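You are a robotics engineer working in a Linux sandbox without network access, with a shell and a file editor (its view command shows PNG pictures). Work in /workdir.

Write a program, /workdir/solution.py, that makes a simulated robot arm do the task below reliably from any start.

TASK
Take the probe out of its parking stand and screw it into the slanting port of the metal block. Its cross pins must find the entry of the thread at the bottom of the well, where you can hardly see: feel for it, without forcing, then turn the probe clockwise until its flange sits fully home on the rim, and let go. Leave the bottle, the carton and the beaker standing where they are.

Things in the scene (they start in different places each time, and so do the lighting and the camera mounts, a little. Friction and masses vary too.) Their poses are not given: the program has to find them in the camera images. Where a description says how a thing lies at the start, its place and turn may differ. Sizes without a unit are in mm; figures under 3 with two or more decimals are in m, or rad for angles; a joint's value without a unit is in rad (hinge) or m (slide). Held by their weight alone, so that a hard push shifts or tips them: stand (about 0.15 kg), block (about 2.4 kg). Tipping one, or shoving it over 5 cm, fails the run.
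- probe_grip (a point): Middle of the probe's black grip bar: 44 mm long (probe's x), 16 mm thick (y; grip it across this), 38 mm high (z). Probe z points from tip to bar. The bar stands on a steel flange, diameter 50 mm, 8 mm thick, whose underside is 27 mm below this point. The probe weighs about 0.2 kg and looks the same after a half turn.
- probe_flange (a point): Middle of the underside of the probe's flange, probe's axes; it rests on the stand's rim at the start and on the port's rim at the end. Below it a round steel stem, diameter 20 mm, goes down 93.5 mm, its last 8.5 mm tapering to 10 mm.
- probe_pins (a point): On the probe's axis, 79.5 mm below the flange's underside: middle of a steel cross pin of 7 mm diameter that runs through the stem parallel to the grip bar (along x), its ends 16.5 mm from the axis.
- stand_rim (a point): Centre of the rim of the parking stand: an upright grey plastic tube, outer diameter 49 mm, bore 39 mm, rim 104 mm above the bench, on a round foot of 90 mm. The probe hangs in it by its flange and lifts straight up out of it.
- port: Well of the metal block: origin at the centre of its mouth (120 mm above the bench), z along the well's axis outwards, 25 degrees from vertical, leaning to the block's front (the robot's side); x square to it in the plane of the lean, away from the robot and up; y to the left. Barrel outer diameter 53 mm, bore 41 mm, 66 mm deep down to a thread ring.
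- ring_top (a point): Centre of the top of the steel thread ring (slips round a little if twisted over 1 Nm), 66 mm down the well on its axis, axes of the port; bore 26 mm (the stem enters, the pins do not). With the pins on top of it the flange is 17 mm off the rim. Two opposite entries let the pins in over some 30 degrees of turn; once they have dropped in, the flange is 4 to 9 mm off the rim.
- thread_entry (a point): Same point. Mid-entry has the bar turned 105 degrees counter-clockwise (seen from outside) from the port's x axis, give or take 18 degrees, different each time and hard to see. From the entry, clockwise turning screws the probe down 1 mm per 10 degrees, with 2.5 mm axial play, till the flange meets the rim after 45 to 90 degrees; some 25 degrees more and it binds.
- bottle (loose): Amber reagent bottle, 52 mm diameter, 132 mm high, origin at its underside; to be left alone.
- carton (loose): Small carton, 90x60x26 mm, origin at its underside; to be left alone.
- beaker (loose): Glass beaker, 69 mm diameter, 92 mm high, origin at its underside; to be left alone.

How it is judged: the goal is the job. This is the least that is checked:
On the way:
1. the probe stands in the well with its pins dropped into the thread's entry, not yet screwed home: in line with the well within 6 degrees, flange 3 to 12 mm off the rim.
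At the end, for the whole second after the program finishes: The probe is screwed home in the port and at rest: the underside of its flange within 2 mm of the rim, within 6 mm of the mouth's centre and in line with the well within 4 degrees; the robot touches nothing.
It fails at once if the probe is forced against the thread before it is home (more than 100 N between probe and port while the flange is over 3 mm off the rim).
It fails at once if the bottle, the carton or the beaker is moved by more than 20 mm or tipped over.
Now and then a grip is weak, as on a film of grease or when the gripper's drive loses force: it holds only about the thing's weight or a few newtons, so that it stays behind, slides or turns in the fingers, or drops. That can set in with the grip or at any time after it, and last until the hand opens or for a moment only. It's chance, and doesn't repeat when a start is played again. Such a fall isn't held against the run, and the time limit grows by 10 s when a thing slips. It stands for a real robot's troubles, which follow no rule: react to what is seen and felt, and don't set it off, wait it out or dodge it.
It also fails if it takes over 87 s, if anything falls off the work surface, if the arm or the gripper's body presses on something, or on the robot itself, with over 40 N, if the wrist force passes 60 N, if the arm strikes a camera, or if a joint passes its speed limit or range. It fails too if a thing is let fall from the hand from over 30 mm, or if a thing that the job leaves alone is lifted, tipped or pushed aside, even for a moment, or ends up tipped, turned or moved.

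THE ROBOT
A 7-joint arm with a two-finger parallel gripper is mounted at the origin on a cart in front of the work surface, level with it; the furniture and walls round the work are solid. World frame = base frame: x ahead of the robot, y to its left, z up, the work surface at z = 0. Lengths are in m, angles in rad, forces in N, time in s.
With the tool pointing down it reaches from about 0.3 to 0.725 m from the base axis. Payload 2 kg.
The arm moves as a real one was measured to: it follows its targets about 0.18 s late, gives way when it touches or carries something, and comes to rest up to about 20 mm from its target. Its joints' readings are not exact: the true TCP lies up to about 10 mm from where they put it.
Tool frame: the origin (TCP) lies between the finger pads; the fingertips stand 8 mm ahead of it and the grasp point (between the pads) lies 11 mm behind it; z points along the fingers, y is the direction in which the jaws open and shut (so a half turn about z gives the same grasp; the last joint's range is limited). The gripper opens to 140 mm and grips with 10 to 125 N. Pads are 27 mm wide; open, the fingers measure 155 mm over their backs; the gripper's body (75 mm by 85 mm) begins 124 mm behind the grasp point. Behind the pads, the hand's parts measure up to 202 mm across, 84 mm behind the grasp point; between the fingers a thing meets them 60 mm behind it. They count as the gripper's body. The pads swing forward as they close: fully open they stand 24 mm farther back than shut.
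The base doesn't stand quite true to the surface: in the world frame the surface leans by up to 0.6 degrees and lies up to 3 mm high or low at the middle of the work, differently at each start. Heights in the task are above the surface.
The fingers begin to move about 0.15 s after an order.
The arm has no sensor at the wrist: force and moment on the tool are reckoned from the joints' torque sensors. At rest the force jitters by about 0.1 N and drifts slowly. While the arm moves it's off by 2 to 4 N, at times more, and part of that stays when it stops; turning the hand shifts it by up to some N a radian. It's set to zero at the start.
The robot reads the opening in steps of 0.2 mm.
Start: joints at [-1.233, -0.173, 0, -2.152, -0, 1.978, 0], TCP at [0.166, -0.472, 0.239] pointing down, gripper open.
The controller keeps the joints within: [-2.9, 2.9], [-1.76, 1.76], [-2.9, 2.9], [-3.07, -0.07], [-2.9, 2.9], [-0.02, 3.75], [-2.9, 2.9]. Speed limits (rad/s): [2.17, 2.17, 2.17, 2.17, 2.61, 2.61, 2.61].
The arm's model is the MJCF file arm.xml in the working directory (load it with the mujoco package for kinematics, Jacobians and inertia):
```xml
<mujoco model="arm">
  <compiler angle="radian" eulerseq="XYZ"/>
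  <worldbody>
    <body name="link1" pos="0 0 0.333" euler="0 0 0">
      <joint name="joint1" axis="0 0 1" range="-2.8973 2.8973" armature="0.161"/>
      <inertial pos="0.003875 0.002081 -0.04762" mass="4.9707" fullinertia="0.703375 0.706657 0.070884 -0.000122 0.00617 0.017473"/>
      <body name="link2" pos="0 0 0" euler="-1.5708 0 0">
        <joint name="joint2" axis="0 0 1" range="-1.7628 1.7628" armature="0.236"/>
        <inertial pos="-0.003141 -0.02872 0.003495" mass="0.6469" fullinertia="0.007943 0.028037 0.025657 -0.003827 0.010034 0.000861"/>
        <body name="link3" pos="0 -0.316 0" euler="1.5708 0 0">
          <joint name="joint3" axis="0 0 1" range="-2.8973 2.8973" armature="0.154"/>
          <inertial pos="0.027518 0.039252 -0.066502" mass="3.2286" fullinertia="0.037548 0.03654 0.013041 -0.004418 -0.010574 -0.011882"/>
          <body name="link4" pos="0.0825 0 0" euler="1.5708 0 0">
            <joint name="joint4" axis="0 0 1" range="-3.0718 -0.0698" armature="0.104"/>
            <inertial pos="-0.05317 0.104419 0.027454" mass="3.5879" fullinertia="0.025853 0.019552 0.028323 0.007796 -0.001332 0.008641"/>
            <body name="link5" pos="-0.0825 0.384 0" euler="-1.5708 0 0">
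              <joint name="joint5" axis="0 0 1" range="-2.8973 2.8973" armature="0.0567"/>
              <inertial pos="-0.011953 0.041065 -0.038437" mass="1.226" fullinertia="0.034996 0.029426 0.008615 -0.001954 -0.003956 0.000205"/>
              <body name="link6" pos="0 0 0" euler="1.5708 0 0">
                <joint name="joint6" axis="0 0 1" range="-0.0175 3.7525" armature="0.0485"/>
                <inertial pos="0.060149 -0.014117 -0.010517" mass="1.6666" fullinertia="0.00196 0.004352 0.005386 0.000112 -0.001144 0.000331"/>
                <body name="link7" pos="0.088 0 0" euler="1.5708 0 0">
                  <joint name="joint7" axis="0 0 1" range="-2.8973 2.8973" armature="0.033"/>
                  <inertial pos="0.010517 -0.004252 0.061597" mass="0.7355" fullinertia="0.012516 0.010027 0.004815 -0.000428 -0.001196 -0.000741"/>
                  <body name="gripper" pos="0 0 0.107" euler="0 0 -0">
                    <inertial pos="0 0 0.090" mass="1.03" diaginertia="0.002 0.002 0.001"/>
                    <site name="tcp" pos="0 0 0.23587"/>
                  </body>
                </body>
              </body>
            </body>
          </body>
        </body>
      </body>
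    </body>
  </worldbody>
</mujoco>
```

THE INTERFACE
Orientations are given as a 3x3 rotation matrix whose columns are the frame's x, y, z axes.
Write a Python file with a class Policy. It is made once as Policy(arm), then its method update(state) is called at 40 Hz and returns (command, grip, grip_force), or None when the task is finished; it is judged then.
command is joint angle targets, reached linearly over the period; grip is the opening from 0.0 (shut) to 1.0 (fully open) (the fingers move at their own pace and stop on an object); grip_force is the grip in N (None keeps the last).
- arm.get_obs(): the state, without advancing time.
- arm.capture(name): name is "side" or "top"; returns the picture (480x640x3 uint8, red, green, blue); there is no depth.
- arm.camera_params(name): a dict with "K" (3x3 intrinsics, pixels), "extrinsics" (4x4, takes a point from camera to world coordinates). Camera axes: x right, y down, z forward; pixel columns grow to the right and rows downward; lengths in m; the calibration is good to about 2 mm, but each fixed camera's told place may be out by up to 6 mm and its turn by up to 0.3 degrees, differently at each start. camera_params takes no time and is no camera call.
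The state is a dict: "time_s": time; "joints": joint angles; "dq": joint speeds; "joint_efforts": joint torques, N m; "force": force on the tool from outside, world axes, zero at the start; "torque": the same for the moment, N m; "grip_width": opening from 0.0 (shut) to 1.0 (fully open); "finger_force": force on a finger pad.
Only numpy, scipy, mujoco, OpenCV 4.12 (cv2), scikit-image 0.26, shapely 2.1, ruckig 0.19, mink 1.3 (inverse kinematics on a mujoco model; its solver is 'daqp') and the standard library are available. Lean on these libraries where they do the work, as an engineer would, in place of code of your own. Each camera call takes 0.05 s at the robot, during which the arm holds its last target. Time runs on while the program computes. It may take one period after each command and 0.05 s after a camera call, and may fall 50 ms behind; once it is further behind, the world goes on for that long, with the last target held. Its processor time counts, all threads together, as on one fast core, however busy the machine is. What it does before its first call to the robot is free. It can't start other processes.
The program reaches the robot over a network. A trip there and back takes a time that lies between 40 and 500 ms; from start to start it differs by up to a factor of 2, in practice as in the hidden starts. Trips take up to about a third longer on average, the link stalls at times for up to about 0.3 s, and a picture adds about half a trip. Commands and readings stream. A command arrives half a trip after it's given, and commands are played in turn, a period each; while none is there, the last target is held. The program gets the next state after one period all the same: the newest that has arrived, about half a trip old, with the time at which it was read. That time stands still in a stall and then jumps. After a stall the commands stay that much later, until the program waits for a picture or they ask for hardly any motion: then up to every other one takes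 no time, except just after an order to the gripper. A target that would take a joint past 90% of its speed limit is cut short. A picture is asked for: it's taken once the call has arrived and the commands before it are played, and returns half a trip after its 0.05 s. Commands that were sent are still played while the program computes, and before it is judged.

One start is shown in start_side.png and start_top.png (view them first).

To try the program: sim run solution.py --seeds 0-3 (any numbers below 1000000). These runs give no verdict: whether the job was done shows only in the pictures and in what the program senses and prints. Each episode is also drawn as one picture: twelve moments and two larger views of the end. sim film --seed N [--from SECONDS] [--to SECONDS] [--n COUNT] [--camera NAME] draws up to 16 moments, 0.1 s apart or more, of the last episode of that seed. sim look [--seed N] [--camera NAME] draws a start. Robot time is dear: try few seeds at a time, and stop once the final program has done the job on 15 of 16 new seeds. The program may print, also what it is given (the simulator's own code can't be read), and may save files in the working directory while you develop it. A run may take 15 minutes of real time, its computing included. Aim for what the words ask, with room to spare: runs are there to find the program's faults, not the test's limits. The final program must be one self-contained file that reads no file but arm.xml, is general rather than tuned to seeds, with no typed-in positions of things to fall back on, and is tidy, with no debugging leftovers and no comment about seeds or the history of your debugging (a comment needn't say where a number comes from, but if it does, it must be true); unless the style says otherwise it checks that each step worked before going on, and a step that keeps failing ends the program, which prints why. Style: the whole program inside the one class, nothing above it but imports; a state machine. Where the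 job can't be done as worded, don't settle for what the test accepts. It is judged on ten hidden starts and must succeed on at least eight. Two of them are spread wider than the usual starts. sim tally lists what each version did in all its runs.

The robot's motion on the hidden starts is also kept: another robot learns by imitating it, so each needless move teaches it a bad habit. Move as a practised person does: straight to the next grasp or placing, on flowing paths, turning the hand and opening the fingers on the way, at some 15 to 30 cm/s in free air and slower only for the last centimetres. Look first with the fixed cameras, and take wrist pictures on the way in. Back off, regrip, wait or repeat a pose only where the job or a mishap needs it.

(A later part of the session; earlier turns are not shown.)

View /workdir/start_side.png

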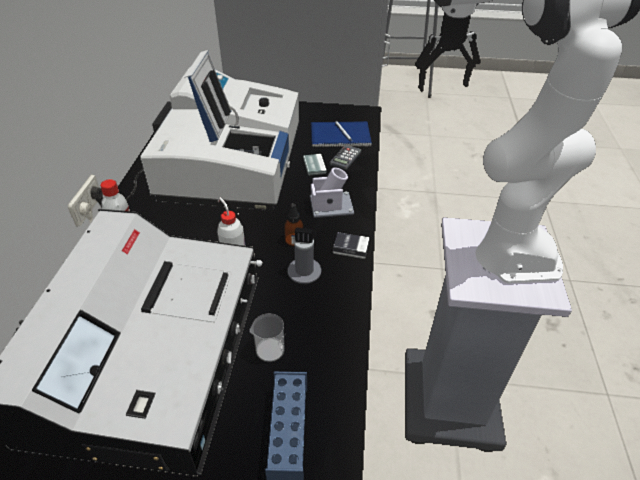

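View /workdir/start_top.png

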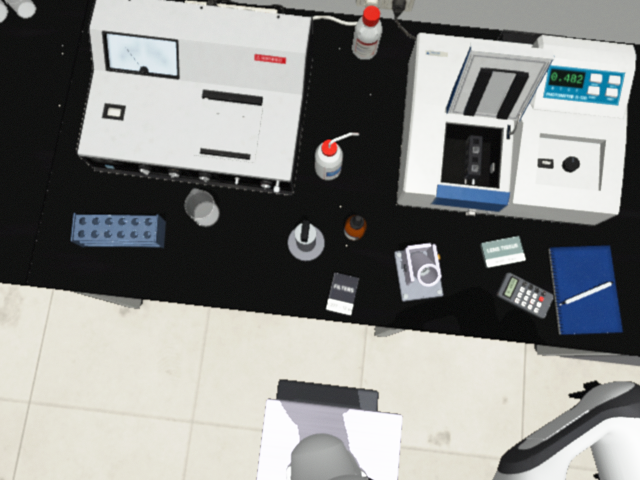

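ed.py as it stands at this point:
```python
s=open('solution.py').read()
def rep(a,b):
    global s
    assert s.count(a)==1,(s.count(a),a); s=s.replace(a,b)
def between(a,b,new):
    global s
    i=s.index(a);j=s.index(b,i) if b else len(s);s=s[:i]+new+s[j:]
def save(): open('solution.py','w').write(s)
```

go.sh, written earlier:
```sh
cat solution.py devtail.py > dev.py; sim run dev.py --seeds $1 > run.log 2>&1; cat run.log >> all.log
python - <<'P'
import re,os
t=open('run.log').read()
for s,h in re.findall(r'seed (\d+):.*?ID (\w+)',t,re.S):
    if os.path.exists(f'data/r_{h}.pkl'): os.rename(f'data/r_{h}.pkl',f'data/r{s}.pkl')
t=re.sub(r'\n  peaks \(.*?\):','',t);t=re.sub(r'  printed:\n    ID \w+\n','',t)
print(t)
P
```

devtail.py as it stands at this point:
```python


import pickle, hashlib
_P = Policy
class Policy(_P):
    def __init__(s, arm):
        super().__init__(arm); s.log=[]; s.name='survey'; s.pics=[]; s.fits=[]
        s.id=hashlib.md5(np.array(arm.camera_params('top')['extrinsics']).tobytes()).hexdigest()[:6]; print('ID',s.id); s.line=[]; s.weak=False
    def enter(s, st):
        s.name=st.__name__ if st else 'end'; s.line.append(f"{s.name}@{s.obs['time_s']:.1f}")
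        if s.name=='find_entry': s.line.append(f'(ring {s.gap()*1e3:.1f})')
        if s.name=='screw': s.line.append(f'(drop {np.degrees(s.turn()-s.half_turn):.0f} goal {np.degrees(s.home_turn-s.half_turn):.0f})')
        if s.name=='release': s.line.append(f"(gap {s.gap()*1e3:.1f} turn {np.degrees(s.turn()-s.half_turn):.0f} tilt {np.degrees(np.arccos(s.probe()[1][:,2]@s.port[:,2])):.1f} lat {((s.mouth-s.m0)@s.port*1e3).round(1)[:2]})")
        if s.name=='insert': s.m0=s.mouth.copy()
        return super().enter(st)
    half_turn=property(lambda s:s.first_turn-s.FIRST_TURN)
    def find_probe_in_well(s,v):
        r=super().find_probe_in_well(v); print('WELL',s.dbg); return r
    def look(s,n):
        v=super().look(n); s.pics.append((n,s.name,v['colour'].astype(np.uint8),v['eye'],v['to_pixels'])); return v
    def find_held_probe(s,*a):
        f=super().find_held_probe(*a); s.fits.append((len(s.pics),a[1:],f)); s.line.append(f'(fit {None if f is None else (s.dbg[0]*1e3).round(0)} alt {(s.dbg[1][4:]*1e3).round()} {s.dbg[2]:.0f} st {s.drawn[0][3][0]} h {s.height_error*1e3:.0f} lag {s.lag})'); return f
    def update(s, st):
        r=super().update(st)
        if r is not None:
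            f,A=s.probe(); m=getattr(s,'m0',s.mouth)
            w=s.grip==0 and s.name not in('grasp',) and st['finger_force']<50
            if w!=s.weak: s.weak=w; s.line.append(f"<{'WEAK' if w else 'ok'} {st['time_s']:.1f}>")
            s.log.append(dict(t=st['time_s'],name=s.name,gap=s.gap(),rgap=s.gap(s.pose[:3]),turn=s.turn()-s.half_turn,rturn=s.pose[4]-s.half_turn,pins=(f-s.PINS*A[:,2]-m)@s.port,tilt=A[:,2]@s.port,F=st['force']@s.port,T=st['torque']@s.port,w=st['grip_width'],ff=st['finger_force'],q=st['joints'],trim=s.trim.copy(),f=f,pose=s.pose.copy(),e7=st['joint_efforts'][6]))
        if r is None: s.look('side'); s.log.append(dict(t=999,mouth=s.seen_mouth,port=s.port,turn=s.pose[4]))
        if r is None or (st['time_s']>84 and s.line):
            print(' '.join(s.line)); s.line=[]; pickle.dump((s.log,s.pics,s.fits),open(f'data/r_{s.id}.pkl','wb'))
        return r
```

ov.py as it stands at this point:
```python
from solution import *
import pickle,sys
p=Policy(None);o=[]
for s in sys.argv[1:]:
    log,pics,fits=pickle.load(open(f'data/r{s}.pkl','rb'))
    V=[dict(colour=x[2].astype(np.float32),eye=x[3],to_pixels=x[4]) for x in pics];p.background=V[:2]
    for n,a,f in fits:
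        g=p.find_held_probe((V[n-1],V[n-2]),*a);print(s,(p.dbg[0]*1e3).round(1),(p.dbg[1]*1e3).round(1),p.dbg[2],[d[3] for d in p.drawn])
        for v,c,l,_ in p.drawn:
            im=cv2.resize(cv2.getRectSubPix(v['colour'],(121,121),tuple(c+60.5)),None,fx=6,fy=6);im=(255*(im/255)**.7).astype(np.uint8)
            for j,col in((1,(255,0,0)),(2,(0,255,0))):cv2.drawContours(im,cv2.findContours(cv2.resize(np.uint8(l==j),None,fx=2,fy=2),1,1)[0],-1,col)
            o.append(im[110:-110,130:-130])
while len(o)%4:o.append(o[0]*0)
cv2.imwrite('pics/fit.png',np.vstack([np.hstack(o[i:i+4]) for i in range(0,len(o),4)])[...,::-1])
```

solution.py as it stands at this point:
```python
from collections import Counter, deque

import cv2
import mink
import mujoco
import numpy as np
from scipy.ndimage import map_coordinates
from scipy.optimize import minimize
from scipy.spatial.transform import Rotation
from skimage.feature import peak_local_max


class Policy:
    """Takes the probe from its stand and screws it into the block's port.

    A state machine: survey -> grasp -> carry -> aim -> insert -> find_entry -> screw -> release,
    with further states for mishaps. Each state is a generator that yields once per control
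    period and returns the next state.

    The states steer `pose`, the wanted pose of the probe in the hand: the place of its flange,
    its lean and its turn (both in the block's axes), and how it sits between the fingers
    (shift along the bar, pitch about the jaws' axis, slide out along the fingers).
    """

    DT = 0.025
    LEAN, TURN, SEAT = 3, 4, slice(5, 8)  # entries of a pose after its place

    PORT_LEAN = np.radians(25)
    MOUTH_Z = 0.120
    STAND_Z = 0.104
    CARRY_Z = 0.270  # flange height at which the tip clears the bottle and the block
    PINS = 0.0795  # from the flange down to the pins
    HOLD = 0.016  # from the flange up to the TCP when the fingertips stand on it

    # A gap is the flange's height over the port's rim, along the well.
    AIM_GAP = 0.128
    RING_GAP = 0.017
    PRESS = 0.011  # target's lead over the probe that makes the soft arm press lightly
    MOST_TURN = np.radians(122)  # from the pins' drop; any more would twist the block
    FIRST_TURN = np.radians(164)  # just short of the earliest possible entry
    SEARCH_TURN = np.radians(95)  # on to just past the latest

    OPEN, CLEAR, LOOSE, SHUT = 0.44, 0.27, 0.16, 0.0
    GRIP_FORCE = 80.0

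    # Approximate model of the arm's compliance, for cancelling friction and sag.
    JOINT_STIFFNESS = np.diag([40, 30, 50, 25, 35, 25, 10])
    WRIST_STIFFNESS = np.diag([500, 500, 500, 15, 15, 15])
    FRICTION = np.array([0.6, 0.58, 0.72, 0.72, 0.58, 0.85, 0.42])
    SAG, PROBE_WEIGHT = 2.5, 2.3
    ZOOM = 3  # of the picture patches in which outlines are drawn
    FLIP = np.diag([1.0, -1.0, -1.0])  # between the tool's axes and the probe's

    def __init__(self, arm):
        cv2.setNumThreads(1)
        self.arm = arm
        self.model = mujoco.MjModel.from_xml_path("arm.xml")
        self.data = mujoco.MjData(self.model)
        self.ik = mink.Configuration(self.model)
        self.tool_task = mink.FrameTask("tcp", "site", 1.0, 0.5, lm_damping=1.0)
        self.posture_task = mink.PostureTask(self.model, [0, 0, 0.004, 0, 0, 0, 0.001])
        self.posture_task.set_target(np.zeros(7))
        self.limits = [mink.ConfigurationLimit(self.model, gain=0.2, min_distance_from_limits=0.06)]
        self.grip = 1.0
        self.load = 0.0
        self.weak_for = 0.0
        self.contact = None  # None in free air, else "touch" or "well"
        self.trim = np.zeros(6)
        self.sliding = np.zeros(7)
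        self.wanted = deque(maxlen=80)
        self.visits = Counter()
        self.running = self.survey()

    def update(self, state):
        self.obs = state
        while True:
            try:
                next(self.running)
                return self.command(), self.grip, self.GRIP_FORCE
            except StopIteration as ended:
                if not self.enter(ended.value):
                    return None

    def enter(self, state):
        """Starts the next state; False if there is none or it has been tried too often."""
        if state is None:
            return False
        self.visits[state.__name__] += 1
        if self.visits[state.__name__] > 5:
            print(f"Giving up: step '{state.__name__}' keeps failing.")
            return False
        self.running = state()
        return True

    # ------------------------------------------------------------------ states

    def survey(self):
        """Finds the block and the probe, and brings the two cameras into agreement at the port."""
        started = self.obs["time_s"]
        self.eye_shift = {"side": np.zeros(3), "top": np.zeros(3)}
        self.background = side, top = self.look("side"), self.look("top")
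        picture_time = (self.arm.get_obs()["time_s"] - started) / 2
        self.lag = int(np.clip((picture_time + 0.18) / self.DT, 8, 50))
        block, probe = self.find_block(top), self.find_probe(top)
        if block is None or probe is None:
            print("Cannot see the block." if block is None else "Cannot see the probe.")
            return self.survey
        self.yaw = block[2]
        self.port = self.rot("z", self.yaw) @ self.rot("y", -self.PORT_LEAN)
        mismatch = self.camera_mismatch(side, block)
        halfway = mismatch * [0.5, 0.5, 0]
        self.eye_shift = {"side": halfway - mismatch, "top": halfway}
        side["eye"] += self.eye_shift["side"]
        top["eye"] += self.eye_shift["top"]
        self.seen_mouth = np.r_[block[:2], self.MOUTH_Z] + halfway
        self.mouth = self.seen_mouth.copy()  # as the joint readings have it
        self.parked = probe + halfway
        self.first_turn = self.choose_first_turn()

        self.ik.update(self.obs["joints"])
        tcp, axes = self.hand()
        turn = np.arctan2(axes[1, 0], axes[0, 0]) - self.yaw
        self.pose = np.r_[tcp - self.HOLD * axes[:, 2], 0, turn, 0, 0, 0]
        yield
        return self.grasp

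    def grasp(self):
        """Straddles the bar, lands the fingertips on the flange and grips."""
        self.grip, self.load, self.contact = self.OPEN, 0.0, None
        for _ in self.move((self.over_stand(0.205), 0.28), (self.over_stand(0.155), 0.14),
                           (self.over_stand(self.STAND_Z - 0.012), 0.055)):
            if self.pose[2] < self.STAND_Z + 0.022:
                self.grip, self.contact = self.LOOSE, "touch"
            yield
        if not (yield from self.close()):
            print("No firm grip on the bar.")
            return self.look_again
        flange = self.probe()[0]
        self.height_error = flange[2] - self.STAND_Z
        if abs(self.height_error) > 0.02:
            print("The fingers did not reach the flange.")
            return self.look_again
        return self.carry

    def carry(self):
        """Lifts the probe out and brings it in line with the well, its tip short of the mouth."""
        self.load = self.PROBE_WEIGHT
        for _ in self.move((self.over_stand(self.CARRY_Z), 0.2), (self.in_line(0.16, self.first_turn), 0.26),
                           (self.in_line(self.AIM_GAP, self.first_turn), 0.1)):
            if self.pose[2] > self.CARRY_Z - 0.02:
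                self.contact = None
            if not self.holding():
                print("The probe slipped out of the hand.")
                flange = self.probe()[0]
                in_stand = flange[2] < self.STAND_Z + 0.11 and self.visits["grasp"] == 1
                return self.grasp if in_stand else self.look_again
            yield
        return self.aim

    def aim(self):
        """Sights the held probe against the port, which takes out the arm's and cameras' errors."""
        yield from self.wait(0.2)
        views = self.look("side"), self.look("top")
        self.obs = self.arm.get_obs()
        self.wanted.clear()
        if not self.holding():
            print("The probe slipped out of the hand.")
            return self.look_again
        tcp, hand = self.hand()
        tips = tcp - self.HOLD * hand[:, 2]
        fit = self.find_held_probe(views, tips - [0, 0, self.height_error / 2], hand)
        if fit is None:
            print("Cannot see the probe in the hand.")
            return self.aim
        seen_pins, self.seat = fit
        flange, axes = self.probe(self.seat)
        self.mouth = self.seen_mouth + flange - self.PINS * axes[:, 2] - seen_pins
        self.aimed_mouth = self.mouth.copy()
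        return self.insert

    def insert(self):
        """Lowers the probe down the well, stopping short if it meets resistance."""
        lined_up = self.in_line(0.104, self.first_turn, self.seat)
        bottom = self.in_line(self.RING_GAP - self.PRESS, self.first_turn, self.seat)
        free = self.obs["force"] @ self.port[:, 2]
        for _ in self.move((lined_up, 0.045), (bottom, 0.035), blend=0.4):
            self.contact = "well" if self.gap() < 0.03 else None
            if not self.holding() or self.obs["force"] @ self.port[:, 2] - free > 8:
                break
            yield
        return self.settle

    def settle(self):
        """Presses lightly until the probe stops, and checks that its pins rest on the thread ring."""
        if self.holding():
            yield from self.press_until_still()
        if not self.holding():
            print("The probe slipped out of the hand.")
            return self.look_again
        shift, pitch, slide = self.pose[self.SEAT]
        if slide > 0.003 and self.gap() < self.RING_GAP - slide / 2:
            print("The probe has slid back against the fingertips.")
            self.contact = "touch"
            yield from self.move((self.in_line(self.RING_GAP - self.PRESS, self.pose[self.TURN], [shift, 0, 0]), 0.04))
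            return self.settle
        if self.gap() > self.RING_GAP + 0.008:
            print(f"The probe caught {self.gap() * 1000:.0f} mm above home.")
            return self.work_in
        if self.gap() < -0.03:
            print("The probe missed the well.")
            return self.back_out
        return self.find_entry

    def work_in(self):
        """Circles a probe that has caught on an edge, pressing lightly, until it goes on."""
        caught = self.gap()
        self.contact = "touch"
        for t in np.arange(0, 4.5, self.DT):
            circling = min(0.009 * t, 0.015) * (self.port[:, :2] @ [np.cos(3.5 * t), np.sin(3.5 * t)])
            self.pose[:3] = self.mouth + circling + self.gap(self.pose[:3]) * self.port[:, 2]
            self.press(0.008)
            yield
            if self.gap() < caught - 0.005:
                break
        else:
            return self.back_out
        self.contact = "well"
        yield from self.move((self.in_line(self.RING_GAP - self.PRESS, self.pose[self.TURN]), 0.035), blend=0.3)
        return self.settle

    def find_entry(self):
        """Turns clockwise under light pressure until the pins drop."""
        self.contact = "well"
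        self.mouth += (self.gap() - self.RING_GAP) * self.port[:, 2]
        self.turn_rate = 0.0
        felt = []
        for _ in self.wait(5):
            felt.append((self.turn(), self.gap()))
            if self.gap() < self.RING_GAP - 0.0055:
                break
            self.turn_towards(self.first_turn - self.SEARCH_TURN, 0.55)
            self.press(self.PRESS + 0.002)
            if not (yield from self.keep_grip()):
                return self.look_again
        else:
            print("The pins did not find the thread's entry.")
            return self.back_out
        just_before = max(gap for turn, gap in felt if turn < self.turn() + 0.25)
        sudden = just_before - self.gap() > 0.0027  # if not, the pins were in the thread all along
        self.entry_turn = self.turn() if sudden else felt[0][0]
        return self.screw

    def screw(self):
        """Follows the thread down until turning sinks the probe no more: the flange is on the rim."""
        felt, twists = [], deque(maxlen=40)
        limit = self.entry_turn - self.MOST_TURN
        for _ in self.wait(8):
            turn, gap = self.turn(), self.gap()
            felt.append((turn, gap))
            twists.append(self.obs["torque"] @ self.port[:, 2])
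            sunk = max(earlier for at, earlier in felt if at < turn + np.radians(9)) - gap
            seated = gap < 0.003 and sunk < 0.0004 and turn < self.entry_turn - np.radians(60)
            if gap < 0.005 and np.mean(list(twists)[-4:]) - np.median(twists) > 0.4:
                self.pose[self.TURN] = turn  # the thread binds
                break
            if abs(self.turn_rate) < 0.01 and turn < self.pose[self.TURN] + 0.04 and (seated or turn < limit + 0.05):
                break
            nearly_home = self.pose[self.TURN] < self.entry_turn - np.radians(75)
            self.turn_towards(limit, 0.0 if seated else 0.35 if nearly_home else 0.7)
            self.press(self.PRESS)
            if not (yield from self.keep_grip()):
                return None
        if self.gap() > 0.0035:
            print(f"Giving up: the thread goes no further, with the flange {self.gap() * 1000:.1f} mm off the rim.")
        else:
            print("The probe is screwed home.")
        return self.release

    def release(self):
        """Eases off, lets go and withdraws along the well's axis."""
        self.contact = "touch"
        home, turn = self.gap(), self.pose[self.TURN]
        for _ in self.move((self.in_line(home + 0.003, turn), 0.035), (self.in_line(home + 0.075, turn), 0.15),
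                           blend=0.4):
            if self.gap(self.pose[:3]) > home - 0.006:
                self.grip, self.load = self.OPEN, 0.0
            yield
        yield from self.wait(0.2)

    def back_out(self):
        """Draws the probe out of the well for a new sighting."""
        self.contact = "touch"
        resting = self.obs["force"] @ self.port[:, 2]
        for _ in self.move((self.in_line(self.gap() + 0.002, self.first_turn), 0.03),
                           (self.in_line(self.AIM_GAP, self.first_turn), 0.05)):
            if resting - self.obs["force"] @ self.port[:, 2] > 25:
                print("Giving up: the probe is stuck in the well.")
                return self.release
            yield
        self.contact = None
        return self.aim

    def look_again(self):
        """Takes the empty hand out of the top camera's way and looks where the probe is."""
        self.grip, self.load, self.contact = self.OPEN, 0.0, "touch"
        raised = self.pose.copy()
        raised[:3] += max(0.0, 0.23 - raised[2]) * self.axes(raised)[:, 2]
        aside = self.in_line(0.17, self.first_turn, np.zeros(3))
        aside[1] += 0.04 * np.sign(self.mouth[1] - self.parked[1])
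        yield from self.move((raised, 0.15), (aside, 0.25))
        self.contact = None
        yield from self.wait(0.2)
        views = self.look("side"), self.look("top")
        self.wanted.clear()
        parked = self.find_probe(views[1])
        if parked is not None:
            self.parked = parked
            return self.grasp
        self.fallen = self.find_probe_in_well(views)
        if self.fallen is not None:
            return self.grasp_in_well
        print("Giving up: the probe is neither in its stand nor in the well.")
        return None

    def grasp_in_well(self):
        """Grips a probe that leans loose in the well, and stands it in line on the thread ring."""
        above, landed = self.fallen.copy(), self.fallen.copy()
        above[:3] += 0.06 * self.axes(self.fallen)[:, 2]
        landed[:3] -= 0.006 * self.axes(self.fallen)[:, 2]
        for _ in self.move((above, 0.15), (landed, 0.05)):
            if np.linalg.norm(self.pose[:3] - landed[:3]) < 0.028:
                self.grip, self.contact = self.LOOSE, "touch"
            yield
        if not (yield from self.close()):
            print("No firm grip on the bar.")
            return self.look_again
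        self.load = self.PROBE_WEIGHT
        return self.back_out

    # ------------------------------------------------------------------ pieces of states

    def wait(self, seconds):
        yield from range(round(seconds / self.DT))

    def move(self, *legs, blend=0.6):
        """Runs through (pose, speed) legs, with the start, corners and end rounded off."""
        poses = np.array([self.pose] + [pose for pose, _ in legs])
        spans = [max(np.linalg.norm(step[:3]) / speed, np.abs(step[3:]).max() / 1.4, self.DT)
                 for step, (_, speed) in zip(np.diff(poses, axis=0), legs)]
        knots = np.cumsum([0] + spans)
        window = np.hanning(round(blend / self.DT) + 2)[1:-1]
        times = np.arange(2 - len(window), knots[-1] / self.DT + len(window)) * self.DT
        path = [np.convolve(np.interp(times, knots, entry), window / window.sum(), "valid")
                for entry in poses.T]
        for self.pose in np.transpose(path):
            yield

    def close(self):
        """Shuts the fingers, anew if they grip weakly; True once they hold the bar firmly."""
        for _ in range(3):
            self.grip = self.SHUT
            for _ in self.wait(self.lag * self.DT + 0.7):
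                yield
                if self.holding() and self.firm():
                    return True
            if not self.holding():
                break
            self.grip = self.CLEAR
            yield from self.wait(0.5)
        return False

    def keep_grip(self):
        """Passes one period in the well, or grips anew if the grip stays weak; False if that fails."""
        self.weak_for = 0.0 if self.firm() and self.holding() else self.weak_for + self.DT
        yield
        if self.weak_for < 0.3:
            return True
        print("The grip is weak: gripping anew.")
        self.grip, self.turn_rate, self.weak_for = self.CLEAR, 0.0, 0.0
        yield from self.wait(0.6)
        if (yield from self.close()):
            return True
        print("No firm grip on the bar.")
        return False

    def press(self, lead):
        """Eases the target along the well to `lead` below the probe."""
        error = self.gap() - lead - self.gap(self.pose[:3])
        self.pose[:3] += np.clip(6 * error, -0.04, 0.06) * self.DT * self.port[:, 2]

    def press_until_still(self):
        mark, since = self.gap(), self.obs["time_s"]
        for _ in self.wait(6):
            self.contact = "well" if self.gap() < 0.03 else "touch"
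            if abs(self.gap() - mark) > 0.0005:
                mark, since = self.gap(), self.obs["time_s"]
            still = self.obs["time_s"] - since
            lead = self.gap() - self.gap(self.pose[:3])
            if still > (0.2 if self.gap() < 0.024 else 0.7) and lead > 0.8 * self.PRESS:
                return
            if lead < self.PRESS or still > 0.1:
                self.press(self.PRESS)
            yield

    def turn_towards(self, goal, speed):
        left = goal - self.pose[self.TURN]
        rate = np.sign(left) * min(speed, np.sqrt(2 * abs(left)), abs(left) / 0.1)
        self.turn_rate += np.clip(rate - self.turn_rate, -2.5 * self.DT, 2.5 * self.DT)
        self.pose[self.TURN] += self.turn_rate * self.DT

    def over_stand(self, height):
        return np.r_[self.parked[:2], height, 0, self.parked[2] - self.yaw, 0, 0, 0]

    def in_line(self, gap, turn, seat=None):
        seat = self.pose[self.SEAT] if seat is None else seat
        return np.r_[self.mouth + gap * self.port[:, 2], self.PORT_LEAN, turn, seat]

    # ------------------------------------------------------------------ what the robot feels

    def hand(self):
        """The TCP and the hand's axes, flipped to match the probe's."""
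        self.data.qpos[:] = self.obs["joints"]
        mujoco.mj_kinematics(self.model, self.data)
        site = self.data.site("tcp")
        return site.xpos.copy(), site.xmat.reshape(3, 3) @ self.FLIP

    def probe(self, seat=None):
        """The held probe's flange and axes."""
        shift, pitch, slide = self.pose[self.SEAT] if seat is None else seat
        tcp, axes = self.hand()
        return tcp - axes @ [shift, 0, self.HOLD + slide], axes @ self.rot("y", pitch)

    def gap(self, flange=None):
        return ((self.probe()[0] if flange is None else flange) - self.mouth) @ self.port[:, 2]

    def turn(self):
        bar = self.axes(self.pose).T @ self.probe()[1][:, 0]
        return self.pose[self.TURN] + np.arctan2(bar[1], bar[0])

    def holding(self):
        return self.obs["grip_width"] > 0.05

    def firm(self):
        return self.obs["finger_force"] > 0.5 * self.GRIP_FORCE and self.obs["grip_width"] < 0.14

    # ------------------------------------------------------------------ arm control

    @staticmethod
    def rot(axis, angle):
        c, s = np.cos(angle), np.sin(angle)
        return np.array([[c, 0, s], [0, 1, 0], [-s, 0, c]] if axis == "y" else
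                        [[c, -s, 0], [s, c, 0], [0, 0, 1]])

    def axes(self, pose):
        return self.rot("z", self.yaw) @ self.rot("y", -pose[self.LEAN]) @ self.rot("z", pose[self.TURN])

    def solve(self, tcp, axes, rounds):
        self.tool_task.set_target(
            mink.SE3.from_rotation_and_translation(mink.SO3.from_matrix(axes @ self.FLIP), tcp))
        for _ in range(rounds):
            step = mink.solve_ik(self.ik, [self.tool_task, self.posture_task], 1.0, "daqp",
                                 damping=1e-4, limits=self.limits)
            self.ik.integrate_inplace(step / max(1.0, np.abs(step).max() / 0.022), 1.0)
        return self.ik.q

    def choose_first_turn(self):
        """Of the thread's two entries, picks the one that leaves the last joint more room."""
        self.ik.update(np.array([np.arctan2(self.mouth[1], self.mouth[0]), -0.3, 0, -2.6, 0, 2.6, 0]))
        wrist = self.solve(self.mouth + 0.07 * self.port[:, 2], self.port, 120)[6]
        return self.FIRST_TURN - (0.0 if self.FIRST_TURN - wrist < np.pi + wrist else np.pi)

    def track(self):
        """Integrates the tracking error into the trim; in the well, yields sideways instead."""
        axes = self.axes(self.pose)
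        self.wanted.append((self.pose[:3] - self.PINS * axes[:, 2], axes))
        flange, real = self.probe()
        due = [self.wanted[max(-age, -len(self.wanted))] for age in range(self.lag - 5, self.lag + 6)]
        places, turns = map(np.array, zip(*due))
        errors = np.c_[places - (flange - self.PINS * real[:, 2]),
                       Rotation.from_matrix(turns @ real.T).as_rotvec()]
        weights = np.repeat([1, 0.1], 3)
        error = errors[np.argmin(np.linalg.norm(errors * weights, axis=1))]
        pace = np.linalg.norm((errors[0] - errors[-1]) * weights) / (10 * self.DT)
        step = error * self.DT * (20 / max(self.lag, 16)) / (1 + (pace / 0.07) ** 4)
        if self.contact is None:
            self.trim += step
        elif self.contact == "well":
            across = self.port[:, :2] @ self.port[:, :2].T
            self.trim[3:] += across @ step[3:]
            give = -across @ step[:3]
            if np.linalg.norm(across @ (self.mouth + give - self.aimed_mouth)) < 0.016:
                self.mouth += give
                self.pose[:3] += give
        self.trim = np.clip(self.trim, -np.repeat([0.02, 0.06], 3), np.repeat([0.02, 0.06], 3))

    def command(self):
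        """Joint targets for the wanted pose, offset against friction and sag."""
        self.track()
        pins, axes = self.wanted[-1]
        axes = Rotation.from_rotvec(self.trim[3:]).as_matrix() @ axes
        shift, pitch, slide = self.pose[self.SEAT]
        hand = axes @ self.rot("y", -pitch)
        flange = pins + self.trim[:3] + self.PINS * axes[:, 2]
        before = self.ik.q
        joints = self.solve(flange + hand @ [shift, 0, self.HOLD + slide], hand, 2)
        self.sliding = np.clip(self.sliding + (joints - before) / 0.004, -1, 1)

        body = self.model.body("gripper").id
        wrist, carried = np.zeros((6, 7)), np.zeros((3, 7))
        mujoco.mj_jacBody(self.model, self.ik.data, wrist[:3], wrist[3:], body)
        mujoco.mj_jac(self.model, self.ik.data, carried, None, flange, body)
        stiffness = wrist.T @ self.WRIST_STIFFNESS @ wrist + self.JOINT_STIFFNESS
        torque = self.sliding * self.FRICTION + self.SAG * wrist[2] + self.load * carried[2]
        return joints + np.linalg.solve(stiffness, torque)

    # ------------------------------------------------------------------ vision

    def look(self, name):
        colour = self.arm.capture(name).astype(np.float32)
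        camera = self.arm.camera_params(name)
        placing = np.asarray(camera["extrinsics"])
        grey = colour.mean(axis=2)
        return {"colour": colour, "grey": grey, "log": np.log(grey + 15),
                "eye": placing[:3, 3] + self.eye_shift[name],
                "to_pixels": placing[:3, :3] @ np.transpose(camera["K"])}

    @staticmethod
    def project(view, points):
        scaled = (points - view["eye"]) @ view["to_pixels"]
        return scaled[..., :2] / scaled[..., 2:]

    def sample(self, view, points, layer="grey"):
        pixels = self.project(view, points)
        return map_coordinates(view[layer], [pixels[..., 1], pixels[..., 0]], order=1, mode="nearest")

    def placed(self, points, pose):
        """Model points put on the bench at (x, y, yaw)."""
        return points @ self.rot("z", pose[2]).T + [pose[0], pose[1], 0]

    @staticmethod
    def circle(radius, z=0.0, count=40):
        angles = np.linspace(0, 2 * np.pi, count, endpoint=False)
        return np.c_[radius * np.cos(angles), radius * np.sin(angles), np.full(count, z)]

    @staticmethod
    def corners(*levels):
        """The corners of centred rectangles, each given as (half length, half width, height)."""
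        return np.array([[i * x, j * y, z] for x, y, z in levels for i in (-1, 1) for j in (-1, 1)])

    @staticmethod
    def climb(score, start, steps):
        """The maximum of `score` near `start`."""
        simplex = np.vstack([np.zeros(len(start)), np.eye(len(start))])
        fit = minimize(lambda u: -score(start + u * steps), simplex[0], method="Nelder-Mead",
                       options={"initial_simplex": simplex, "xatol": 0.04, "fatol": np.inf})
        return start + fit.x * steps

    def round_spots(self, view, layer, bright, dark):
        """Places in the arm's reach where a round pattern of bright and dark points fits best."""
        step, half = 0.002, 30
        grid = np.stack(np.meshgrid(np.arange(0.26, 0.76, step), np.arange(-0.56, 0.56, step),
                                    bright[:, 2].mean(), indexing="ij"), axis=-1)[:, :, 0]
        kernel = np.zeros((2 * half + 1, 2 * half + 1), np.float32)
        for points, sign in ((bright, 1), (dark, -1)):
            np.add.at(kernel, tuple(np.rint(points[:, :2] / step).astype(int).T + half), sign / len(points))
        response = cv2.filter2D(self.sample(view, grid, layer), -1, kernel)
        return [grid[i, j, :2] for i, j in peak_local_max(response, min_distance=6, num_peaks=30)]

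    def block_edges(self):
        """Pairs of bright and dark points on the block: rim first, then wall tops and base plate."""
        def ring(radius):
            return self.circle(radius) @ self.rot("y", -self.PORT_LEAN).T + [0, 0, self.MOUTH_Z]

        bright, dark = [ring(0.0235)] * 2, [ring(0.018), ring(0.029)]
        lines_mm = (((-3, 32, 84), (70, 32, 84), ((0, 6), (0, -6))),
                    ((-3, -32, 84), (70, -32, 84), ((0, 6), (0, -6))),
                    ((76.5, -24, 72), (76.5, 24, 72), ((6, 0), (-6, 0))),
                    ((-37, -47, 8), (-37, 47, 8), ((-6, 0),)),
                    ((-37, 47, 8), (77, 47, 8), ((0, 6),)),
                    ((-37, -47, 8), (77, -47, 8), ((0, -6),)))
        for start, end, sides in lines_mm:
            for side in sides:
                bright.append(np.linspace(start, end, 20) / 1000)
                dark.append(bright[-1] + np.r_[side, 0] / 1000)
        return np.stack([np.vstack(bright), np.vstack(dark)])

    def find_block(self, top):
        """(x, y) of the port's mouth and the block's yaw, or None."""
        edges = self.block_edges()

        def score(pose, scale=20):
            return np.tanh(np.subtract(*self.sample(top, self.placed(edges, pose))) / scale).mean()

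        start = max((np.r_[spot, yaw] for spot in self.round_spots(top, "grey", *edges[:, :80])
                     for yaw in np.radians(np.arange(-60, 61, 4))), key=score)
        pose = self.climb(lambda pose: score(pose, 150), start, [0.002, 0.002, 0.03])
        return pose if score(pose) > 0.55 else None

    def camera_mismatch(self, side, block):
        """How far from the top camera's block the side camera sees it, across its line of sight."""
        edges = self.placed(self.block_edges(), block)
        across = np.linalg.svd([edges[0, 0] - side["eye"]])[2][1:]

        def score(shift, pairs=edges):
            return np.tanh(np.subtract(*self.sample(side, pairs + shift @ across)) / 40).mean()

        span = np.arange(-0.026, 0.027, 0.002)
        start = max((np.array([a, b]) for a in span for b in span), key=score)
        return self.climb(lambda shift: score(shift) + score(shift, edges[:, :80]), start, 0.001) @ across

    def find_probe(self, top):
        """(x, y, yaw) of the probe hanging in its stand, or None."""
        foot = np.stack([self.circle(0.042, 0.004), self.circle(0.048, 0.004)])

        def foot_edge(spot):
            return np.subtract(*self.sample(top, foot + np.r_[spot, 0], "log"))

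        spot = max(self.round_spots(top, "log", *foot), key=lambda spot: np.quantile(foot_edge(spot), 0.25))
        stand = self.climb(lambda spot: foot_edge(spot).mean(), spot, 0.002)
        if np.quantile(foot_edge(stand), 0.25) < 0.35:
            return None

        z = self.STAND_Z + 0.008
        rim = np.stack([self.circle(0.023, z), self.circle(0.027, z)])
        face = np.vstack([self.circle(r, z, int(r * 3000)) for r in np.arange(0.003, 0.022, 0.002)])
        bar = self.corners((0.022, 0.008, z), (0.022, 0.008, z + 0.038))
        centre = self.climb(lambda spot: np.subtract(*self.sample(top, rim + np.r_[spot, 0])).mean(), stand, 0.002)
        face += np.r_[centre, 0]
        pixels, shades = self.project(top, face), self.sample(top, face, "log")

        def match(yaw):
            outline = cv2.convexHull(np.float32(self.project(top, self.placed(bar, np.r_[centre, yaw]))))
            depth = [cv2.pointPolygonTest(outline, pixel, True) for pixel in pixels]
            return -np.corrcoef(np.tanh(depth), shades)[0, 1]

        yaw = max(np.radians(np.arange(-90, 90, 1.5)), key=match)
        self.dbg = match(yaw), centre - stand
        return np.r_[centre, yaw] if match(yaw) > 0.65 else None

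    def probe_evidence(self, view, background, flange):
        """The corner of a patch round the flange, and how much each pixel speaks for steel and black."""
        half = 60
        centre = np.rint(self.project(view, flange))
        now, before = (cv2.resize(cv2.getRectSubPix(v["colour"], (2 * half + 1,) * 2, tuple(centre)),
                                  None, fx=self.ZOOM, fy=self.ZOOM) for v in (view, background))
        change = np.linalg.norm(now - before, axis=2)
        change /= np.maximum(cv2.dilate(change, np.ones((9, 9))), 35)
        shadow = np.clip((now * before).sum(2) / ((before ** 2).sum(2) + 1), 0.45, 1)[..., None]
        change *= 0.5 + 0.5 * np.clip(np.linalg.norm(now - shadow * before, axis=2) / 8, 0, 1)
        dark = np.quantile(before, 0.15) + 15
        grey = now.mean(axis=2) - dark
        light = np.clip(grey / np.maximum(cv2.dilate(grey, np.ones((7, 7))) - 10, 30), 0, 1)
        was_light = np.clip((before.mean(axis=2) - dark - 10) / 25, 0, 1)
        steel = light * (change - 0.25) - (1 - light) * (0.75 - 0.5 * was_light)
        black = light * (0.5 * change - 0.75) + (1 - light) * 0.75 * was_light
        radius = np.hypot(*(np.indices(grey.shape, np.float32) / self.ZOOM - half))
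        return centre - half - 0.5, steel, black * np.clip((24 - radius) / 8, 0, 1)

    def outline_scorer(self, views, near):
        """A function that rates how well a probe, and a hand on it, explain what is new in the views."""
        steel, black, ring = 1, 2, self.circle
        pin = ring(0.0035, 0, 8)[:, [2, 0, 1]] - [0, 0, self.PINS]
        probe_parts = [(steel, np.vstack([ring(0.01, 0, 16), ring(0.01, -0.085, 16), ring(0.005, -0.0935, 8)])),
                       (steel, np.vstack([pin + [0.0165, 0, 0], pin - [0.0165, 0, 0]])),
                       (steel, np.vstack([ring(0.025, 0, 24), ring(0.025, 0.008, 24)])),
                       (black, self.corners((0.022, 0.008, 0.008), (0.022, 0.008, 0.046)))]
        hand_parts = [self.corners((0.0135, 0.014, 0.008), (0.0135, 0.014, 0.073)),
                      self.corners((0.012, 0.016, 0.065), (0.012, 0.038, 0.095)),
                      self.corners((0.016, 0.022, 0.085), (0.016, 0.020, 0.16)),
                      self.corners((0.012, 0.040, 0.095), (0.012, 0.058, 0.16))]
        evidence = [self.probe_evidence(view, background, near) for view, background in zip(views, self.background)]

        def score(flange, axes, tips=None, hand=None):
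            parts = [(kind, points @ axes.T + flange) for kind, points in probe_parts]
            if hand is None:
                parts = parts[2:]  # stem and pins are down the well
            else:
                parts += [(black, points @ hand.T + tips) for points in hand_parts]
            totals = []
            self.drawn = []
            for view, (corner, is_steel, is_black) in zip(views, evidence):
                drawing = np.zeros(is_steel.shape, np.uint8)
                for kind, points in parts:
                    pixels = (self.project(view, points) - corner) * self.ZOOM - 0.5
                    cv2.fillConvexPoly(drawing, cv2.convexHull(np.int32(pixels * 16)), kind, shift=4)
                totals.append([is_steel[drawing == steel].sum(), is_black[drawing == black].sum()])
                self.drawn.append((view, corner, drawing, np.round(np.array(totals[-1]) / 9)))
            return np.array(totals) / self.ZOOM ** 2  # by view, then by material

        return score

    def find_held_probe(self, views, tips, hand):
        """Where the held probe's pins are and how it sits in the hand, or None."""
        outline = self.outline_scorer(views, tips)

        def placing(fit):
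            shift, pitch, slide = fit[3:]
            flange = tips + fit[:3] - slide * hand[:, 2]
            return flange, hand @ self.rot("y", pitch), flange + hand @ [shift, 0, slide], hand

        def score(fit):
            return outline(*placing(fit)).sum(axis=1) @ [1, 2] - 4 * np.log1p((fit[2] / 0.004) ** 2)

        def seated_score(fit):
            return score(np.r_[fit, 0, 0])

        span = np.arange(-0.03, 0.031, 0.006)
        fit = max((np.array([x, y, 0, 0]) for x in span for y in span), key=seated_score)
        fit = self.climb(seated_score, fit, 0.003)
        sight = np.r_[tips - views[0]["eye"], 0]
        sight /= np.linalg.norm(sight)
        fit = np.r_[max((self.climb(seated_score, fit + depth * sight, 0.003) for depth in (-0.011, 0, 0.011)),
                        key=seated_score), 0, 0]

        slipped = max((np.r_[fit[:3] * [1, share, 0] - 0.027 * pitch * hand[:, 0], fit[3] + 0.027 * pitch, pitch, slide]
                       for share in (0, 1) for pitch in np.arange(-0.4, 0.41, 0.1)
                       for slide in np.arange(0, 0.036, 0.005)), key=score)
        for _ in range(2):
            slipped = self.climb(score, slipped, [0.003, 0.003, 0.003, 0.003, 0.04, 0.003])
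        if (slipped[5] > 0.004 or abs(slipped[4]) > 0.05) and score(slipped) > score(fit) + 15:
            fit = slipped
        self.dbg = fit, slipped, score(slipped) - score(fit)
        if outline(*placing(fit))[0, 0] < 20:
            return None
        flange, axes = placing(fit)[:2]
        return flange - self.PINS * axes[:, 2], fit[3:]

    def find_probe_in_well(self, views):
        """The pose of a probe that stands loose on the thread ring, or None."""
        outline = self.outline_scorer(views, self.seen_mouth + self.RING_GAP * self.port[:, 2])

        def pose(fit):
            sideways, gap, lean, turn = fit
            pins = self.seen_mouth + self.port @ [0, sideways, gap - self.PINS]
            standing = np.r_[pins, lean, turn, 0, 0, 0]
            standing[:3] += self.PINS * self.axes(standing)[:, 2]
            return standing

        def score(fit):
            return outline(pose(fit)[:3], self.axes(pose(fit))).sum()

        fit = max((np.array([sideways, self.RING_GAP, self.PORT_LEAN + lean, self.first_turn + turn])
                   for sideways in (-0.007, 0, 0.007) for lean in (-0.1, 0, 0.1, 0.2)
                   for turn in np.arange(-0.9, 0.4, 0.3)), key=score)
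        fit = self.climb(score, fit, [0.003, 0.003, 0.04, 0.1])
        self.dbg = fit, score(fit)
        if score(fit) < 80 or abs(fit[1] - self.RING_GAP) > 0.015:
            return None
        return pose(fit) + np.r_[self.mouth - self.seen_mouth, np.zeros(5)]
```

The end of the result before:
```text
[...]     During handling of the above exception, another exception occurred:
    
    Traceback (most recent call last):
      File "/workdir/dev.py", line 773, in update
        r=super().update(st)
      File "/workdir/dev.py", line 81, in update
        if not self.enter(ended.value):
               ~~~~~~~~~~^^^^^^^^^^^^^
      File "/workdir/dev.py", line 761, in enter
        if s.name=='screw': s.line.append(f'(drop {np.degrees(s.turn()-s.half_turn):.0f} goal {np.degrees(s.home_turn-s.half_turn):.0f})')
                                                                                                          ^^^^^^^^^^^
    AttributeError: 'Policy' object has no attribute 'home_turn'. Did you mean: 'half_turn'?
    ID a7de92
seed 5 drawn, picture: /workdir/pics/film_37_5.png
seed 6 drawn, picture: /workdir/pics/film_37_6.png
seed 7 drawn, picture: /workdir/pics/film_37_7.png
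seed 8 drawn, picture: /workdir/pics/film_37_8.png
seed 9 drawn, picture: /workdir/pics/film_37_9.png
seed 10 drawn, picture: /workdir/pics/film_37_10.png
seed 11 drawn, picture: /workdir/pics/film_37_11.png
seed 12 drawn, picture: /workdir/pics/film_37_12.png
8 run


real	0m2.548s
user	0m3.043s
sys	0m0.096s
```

```bash
cd /workdir; python - <<'E'
from ed import *
rep("if outline(*placing(fit))[0, 0] < 20:","if outline(*placing(fit))[0].sum() < 30:")
save()
t=open('devtail.py').read()
t=t.replace(" goal {np.degrees(s.home_turn-s.half_turn):.0f}","").replace("s.look('side');","s.look('side'); s.look('top');")
open('devtail.py','w').write(t)
E
cat > end.py <<'E'
from solution import *
import pickle,sys
p=Policy(None);o=[]
for s in sys.argv[1:]:
    try: log,pics,fits=pickle.load(open(f'data/r{s}.pkl','rb'));e=log[-1];m=e['mouth']
    except Exception: continue
    V=[dict(colour=x[2].astype(np.float32),eye=x[3],to_pixels=x[4]) for x in pics]
    S=[l for l in log[:-1] if l['name']=='screw']
    if S:
        g=np.array([l['gap'] for l in S])*1e3;a=np.degrees([l['turn'] for l in S]);T=np.array([l['T'][2] for l in S]);i=np.argmax(g<g[-1]+.25)
        q=np.array([l['q'] for l in log[:-1]])
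        print(s,f'drop->home {a[0]-a[i]:.0f} past {a[i]-a[-1]:.0f} gap {g[-1]:.1f} dT {T[-8:].mean()-T[i-20:i].mean():.2f} F {S[-1]["F"].round()} q3 {abs(q[:,2]).max():.2f} q4 {q[:,3].min():.2f} q7 {abs(q[:,6]).max():.2f}')
    c=tuple(np.rint(p.project(V[0],m)+[-8,10]))
    im=np.vstack([cv2.resize(cv2.getRectSubPix(v['colour'],(76,76),c),None,fx=3,fy=3,interpolation=cv2.INTER_CUBIC) for v in(V[0],V[-2])]).clip(0,255)
    im=(255*(im/255)**.7).astype(np.uint8);cv2.putText(im,s,(3,15),0,.6,(255,255,0));o.append(im)
while len(o)%8:o.append(o[0]*0)
cv2.imwrite('pics/end.png',np.vstack([np.hstack(o[i:i+8]) for i in range(0,len(o),8)])[...,::-1])
E
sh go.sh 5 | tee /tmp/o; grep -q Traceback /tmp/o || sh go.sh 6-12 | grep -v drawn; python end.py 5 6 7 8 9 10 11 12
```

View /workdir/pics/end.png

```text
seed 5: ran (22.18 s, 0.57 s of it while the program computed) {'wrist_N': 12.51, 'joint_speed': 0.44}
    The probe is screwed home.
    grasp@1.1 carry@5.2 aim@9.3 (fit [-8.  5. -2. -5.  0.  0.] alt [ 0. -0.] 0 st 95.0 h -1 lag 24) insert@10.5 settle@14.7 find_entry@15.0 (ring 19.8) screw@16.2 (drop 148) release@18.1 (gap 3.4 turn 76 tilt 0.2 lat [1.9 1.2]) end@19.6
seed 5 drawn, picture: /workdir/pics/film_38_5.png
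1 run

seed 6: ran (23.67 s, 0.58 s of it while the program computed) {'wrist_N': 16.7, 'joint_speed': 0.39}
    The probe is screwed home.
    grasp@0.9 carry@6.1 aim@9.2 (fit [ 4.  2.  1. -4.  0.  0.] alt [-5.  1.] -0 st 41.0 h 5 lag 20) insert@10.4 settle@14.4 find_entry@14.7 (ring 18.2) screw@15.7 (drop 152) release@19.8 (gap 0.9 turn 34 tilt 0.1 lat [3.5 0.1]) end@21.3
seed 7: ran (24.7 s, 0.59 s of it while the program computed) {'wrist_N': 15.16, 'joint_speed': 0.39}
    The probe is screwed home.
    grasp@1.0 carry@5.2 aim@9.4 (fit [-5.  2. -3. -2.  0.  0.] alt [-10.  -1.] 2 st 112.0 h 2 lag 24) insert@10.7 settle@14.8 find_entry@15.1 (ring 19.5) screw@17.3 (drop 121) release@20.5 (gap 0.8 turn 23 tilt 0.2 lat [5.7 3.5]) end@21.9
seed 8: ran (24.27 s, 0.47 s of it while the program computed) {'wrist_N': 13.72, 'joint_speed': 0.5}
    The probe is screwed home.
    grasp@1.0 carry@6.0 aim@8.9 (fit [ 1.  0.  2. -2.  0.  0.] alt [-11.  -1.] 1 st 41.0 h 2 lag 24) insert@10.1 settle@14.2 find_entry@14.5 (ring 17.6) screw@16.7 (drop 119) release@20.2 (gap -0.0 turn 14 tilt 0.3 lat [6.4 0.9]) end@21.7
seed 9: ran (24.62 s, 0.55 s of it while the program computed) {'wrist_N': 14.14, 'joint_speed': 0.45}
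    The probe is screwed home.
    grasp@1.1 carry@5.4 aim@9.8 (fit [ 0.  9.  1. -2.  0.  0.] alt [-6.  1.] -1 st 104.0 h 3 lag 25) insert@11.0 settle@15.2 find_entry@15.4 (ring 19.3) screw@16.8 (drop 141) release@20.5 (gap 0.7 turn 30 tilt 0.1 lat [4.7 4.3]) end@22.0
seed 10: ran (23.43 s, 0.56 s of it while the program computed) {'wrist_N': 15.56, 'joint_speed': 0.34}
    The probe is screwed home.
    grasp@0.8 carry@6.2 aim@9.6 (fit [-2. 10.  1.  2.  0.  0.] alt [11. -0.] 1 st 72.0 h 5 lag 19) insert@10.6 settle@14.8 find_entry@15.0 (ring 18.6) screw@16.4 (drop 138) release@19.7 (gap 0.5 turn 36 tilt 0.1 lat [5.2 2.1]) end@21.2
seed 11: ran (23.77 s, 0.62 s of it while the program computed) {'wrist_N': 14.25, 'joint_speed': 0.34}
    The probe is screwed home.
    grasp@1.0 carry@6.1 <WEAK 6.3> <ok 6.9> aim@9.2 (fit [2. 6. 1. 1. 0. 0.] alt [-41.   1.] 12 st 39.0 h -1 lag 22) insert@10.3 settle@14.4 find_entry@14.7 (ring 20.2) screw@16.8 (drop 118) release@19.8 (gap 0.9 turn 21 tilt 0.5 lat [6.9 4.2]) end@21.3
seed 12: ran (23.73 s, 0.54 s of it while the program computed) {'wrist_N': 16.18, 'joint_speed': 0.48}
    The probe is screwed home.
    grasp@0.9 carry@5.2 aim@9.5 (fit [-5. 10. -1. -4.  0.  0.] alt [-7. -1.] 0 st 57.0 h 6 lag 21) insert@10.6 settle@14.7 find_entry@15.0 (ring 20.6) screw@17.1 (drop 115) release@19.9 (gap 0.6 turn 22 tilt 0.3 lat [4.2 4.3]) end@21.4
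7 run

5 drop->home 70 past 1 gap 3.5 dT 0.17 F [-2. -7.  2.] q3 0.08 q4 -2.61 q7 2.11
6 drop->home 101 past 17 gap 1.0 dT -0.29 F [ 1. -3. 12.] q3 0.16 q4 -2.73 q7 1.94
7 drop->home 79 past 19 gap 0.8 dT 0.02 F [-8. -2. 13.] q3 0.07 q4 -2.68 q7 1.64
8 drop->home 85 past 19 gap -0.0 dT 0.18 F [-6.  9. 10.] q3 0.23 q4 -2.82 q7 2.03
9 drop->home 92 past 18 gap 0.7 dT 0.07 F [-8.  2.  8.] q3 0.11 q4 -2.70 q7 2.38
10 drop->home 84 past 16 gap 0.5 dT 0.07 F [-3.  1. 12.] q3 0.11 q4 -2.69 q7 2.17
11 drop->home 79 past 17 gap 0.9 dT 0.12 F [-6.  1. 11.] q3 0.13 q4 -2.88 q7 2.42
12 drop->home 77 past 15 gap 0.6 dT 0.08 F [-5. -1.  9.] q3 0.10 q4 -2.63 q7 2.39
```

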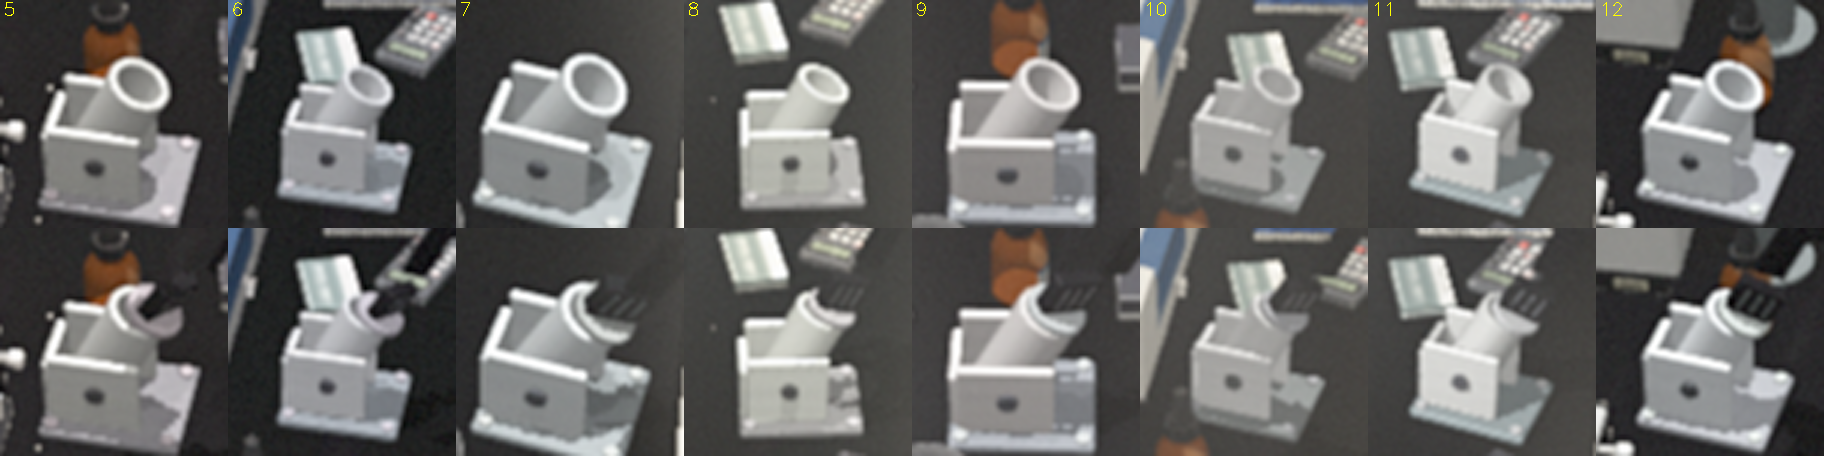

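```bash
cd /workdir; python - <<'E'
from ed import *
rep("            if gap < 0.005 and np.mean(list(twists)[-4:]) - np.median(twists) > 0.4:","            twisted = np.mean(list(twists)[-4:]) - np.median(twists) > 0.4\n            if twisted and gap < 0.002 and (seated or turn < self.entry_turn - np.radians(105)):")
rep("np.radians(164)  #","np.radians(166)  #")
rep("abs(slipped[4]) > 0.05) and score(slipped) > score(fit) + 15","abs(slipped[4]) > 0.035) and score(slipped) > score(fit) + 10")
rep("seated = gap < 0.003 and","seated = gap < 0.0025 and")
rep("if self.gap() > 0.0035:","if self.gap() > 0.0025:")
save()
t=open('devtail.py').read()
t=t.replace("        return r\n","") if False else t
t+='''
_Q=Policy
MODE=''
class Policy(_Q):
    n=0
    def find_held_probe(s,*a):
        f=super().find_held_probe(*a)
        return (f[0]+[.007,.004,0],f[1]) if MODE=='aim' else f
    def update(s,st):
        if MODE=='weak' and s.name=='screw' and s.n==0:
            st=dict(st,finger_force=3.); s.n=int(s.grip>0)
        r=super().update(st)
        if r is None: return r
        if MODE.startswith('slide') and s.name=='carry' and s.pose[3]>.3 and s.n<int(MODE[5:]):
            s.n+=1; return r[0],.116,10
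        if MODE=='well' and s.name=='insert' and s.gap(s.pose[:3])<.068 and s.n<20:
            s.n+=1; return r[0],.14,10
        return r
'''
open('devtail.py','w').write(t)
E
sed -i "s/> dev.py;/| sed \"s\/^MODE=''\/MODE='\$2'\/\" > dev.py;/" go.sh; sh go.sh 13 slide3; sh go.sh 14 well; sh go.sh 15 weak; sh go.sh 0 aim
```

```text
seed 13: ran (23.57 s, 0.58 s of it while the program computed) {'wrist_N': 15.07, 'joint_speed': 0.44}
    The probe is screwed home.
    grasp@0.8 carry@5.2 <WEAK 5.4> <ok 8.4> <WEAK 8.4> <ok 8.5> aim@9.3 (fit [-6.  5.  0. -4. 43. 13.] alt [43. 13.] 0 st 123.0 h 2 lag 18) insert@10.3 settle@14.5 find_entry@14.7 (ring 19.7) screw@16.8 (drop 124) release@19.8 (gap 0.6 turn 26 tilt 0.3 lat [6.4 4.9]) end@21.3
seed 13 drawn, picture: /workdir/pics/film_46_13.png
1 run

seed 14: ran (38.28 s, 1.19 s of it while the program computed) {'wrist_N': 21.39, 'joint_speed': 0.4}
    The probe slipped out of the hand.
    WELL (array([-0.0073925 ,  0.01696078,  0.59571647,  3.03636967]), np.float32(169.53839))
    The probe is screwed home.
    grasp@1.1 carry@5.5 aim@9.2 (fit [3. 7. 3. 4. 0. 0.] alt [ 8. -1.] 1 st 93.0 h 3 lag 26) insert@10.5 <WEAK 13.2> settle@13.8 look_again@13.8 <ok 13.8> grasp_in_well@15.4 <WEAK 19.3> back_out@19.8 <ok 19.8> aim@23.2 (fit [-1.  8.  0. -1.  0.  0.] alt [-5.  1.] 1 st 91.0 h 3 lag 26) insert@24.5 settle@28.6 find_entry@28.9 (ring 17.6) screw@30.6 (drop 134) release@34.1 (gap 0.4 turn 27 tilt 0.2 lat [6.4 4.7]) end@35.6
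seed 14 drawn, picture: /workdir/pics/film_47_14.png
1 run

seed 15: ran (26.4 s, 0.53 s of it while the program computed) {'wrist_N': 15.91, 'joint_speed': 0.35}
    The grip is weak: gripping anew.
    The probe is screwed home.
    grasp@1.1 carry@6.2 aim@9.3 (fit [ 1.  9.  5. -2.  0.  0.] alt [-12.  -1.] 2 st 37.0 h 1 lag 24) insert@10.8 settle@15.0 find_entry@15.3 (ring 17.2) screw@16.4 (drop 150) <WEAK 16.4> <ok 16.8> <WEAK 17.4> <ok 18.0> release@22.4 (gap -0.8 turn 30 tilt 0.1 lat [ 7.3 -2.4]) end@23.9
seed 15 drawn, picture: /workdir/pics/film_48_15.png
1 run

seed 0: ran (27.53 s, 0.6 s of it while the program computed) {'wrist_N': 15.09, 'joint_speed': 0.62}
    The probe is screwed home.
    grasp@0.9 carry@6.5 aim@9.9 (fit [4. 4. 3. 4. 0. 0.] alt [20. -1.] 2 st 56.0 h 7 lag 22) insert@11.1 settle@13.3 find_entry@18.1 (ring 15.8) screw@20.5 (drop 109) release@23.6 (gap 0.5 turn 11 tilt 0.4 lat [11.7  9.3]) end@25.1
seed 0 drawn, picture: /workdir/pics/film_49_0.png
1 run
```

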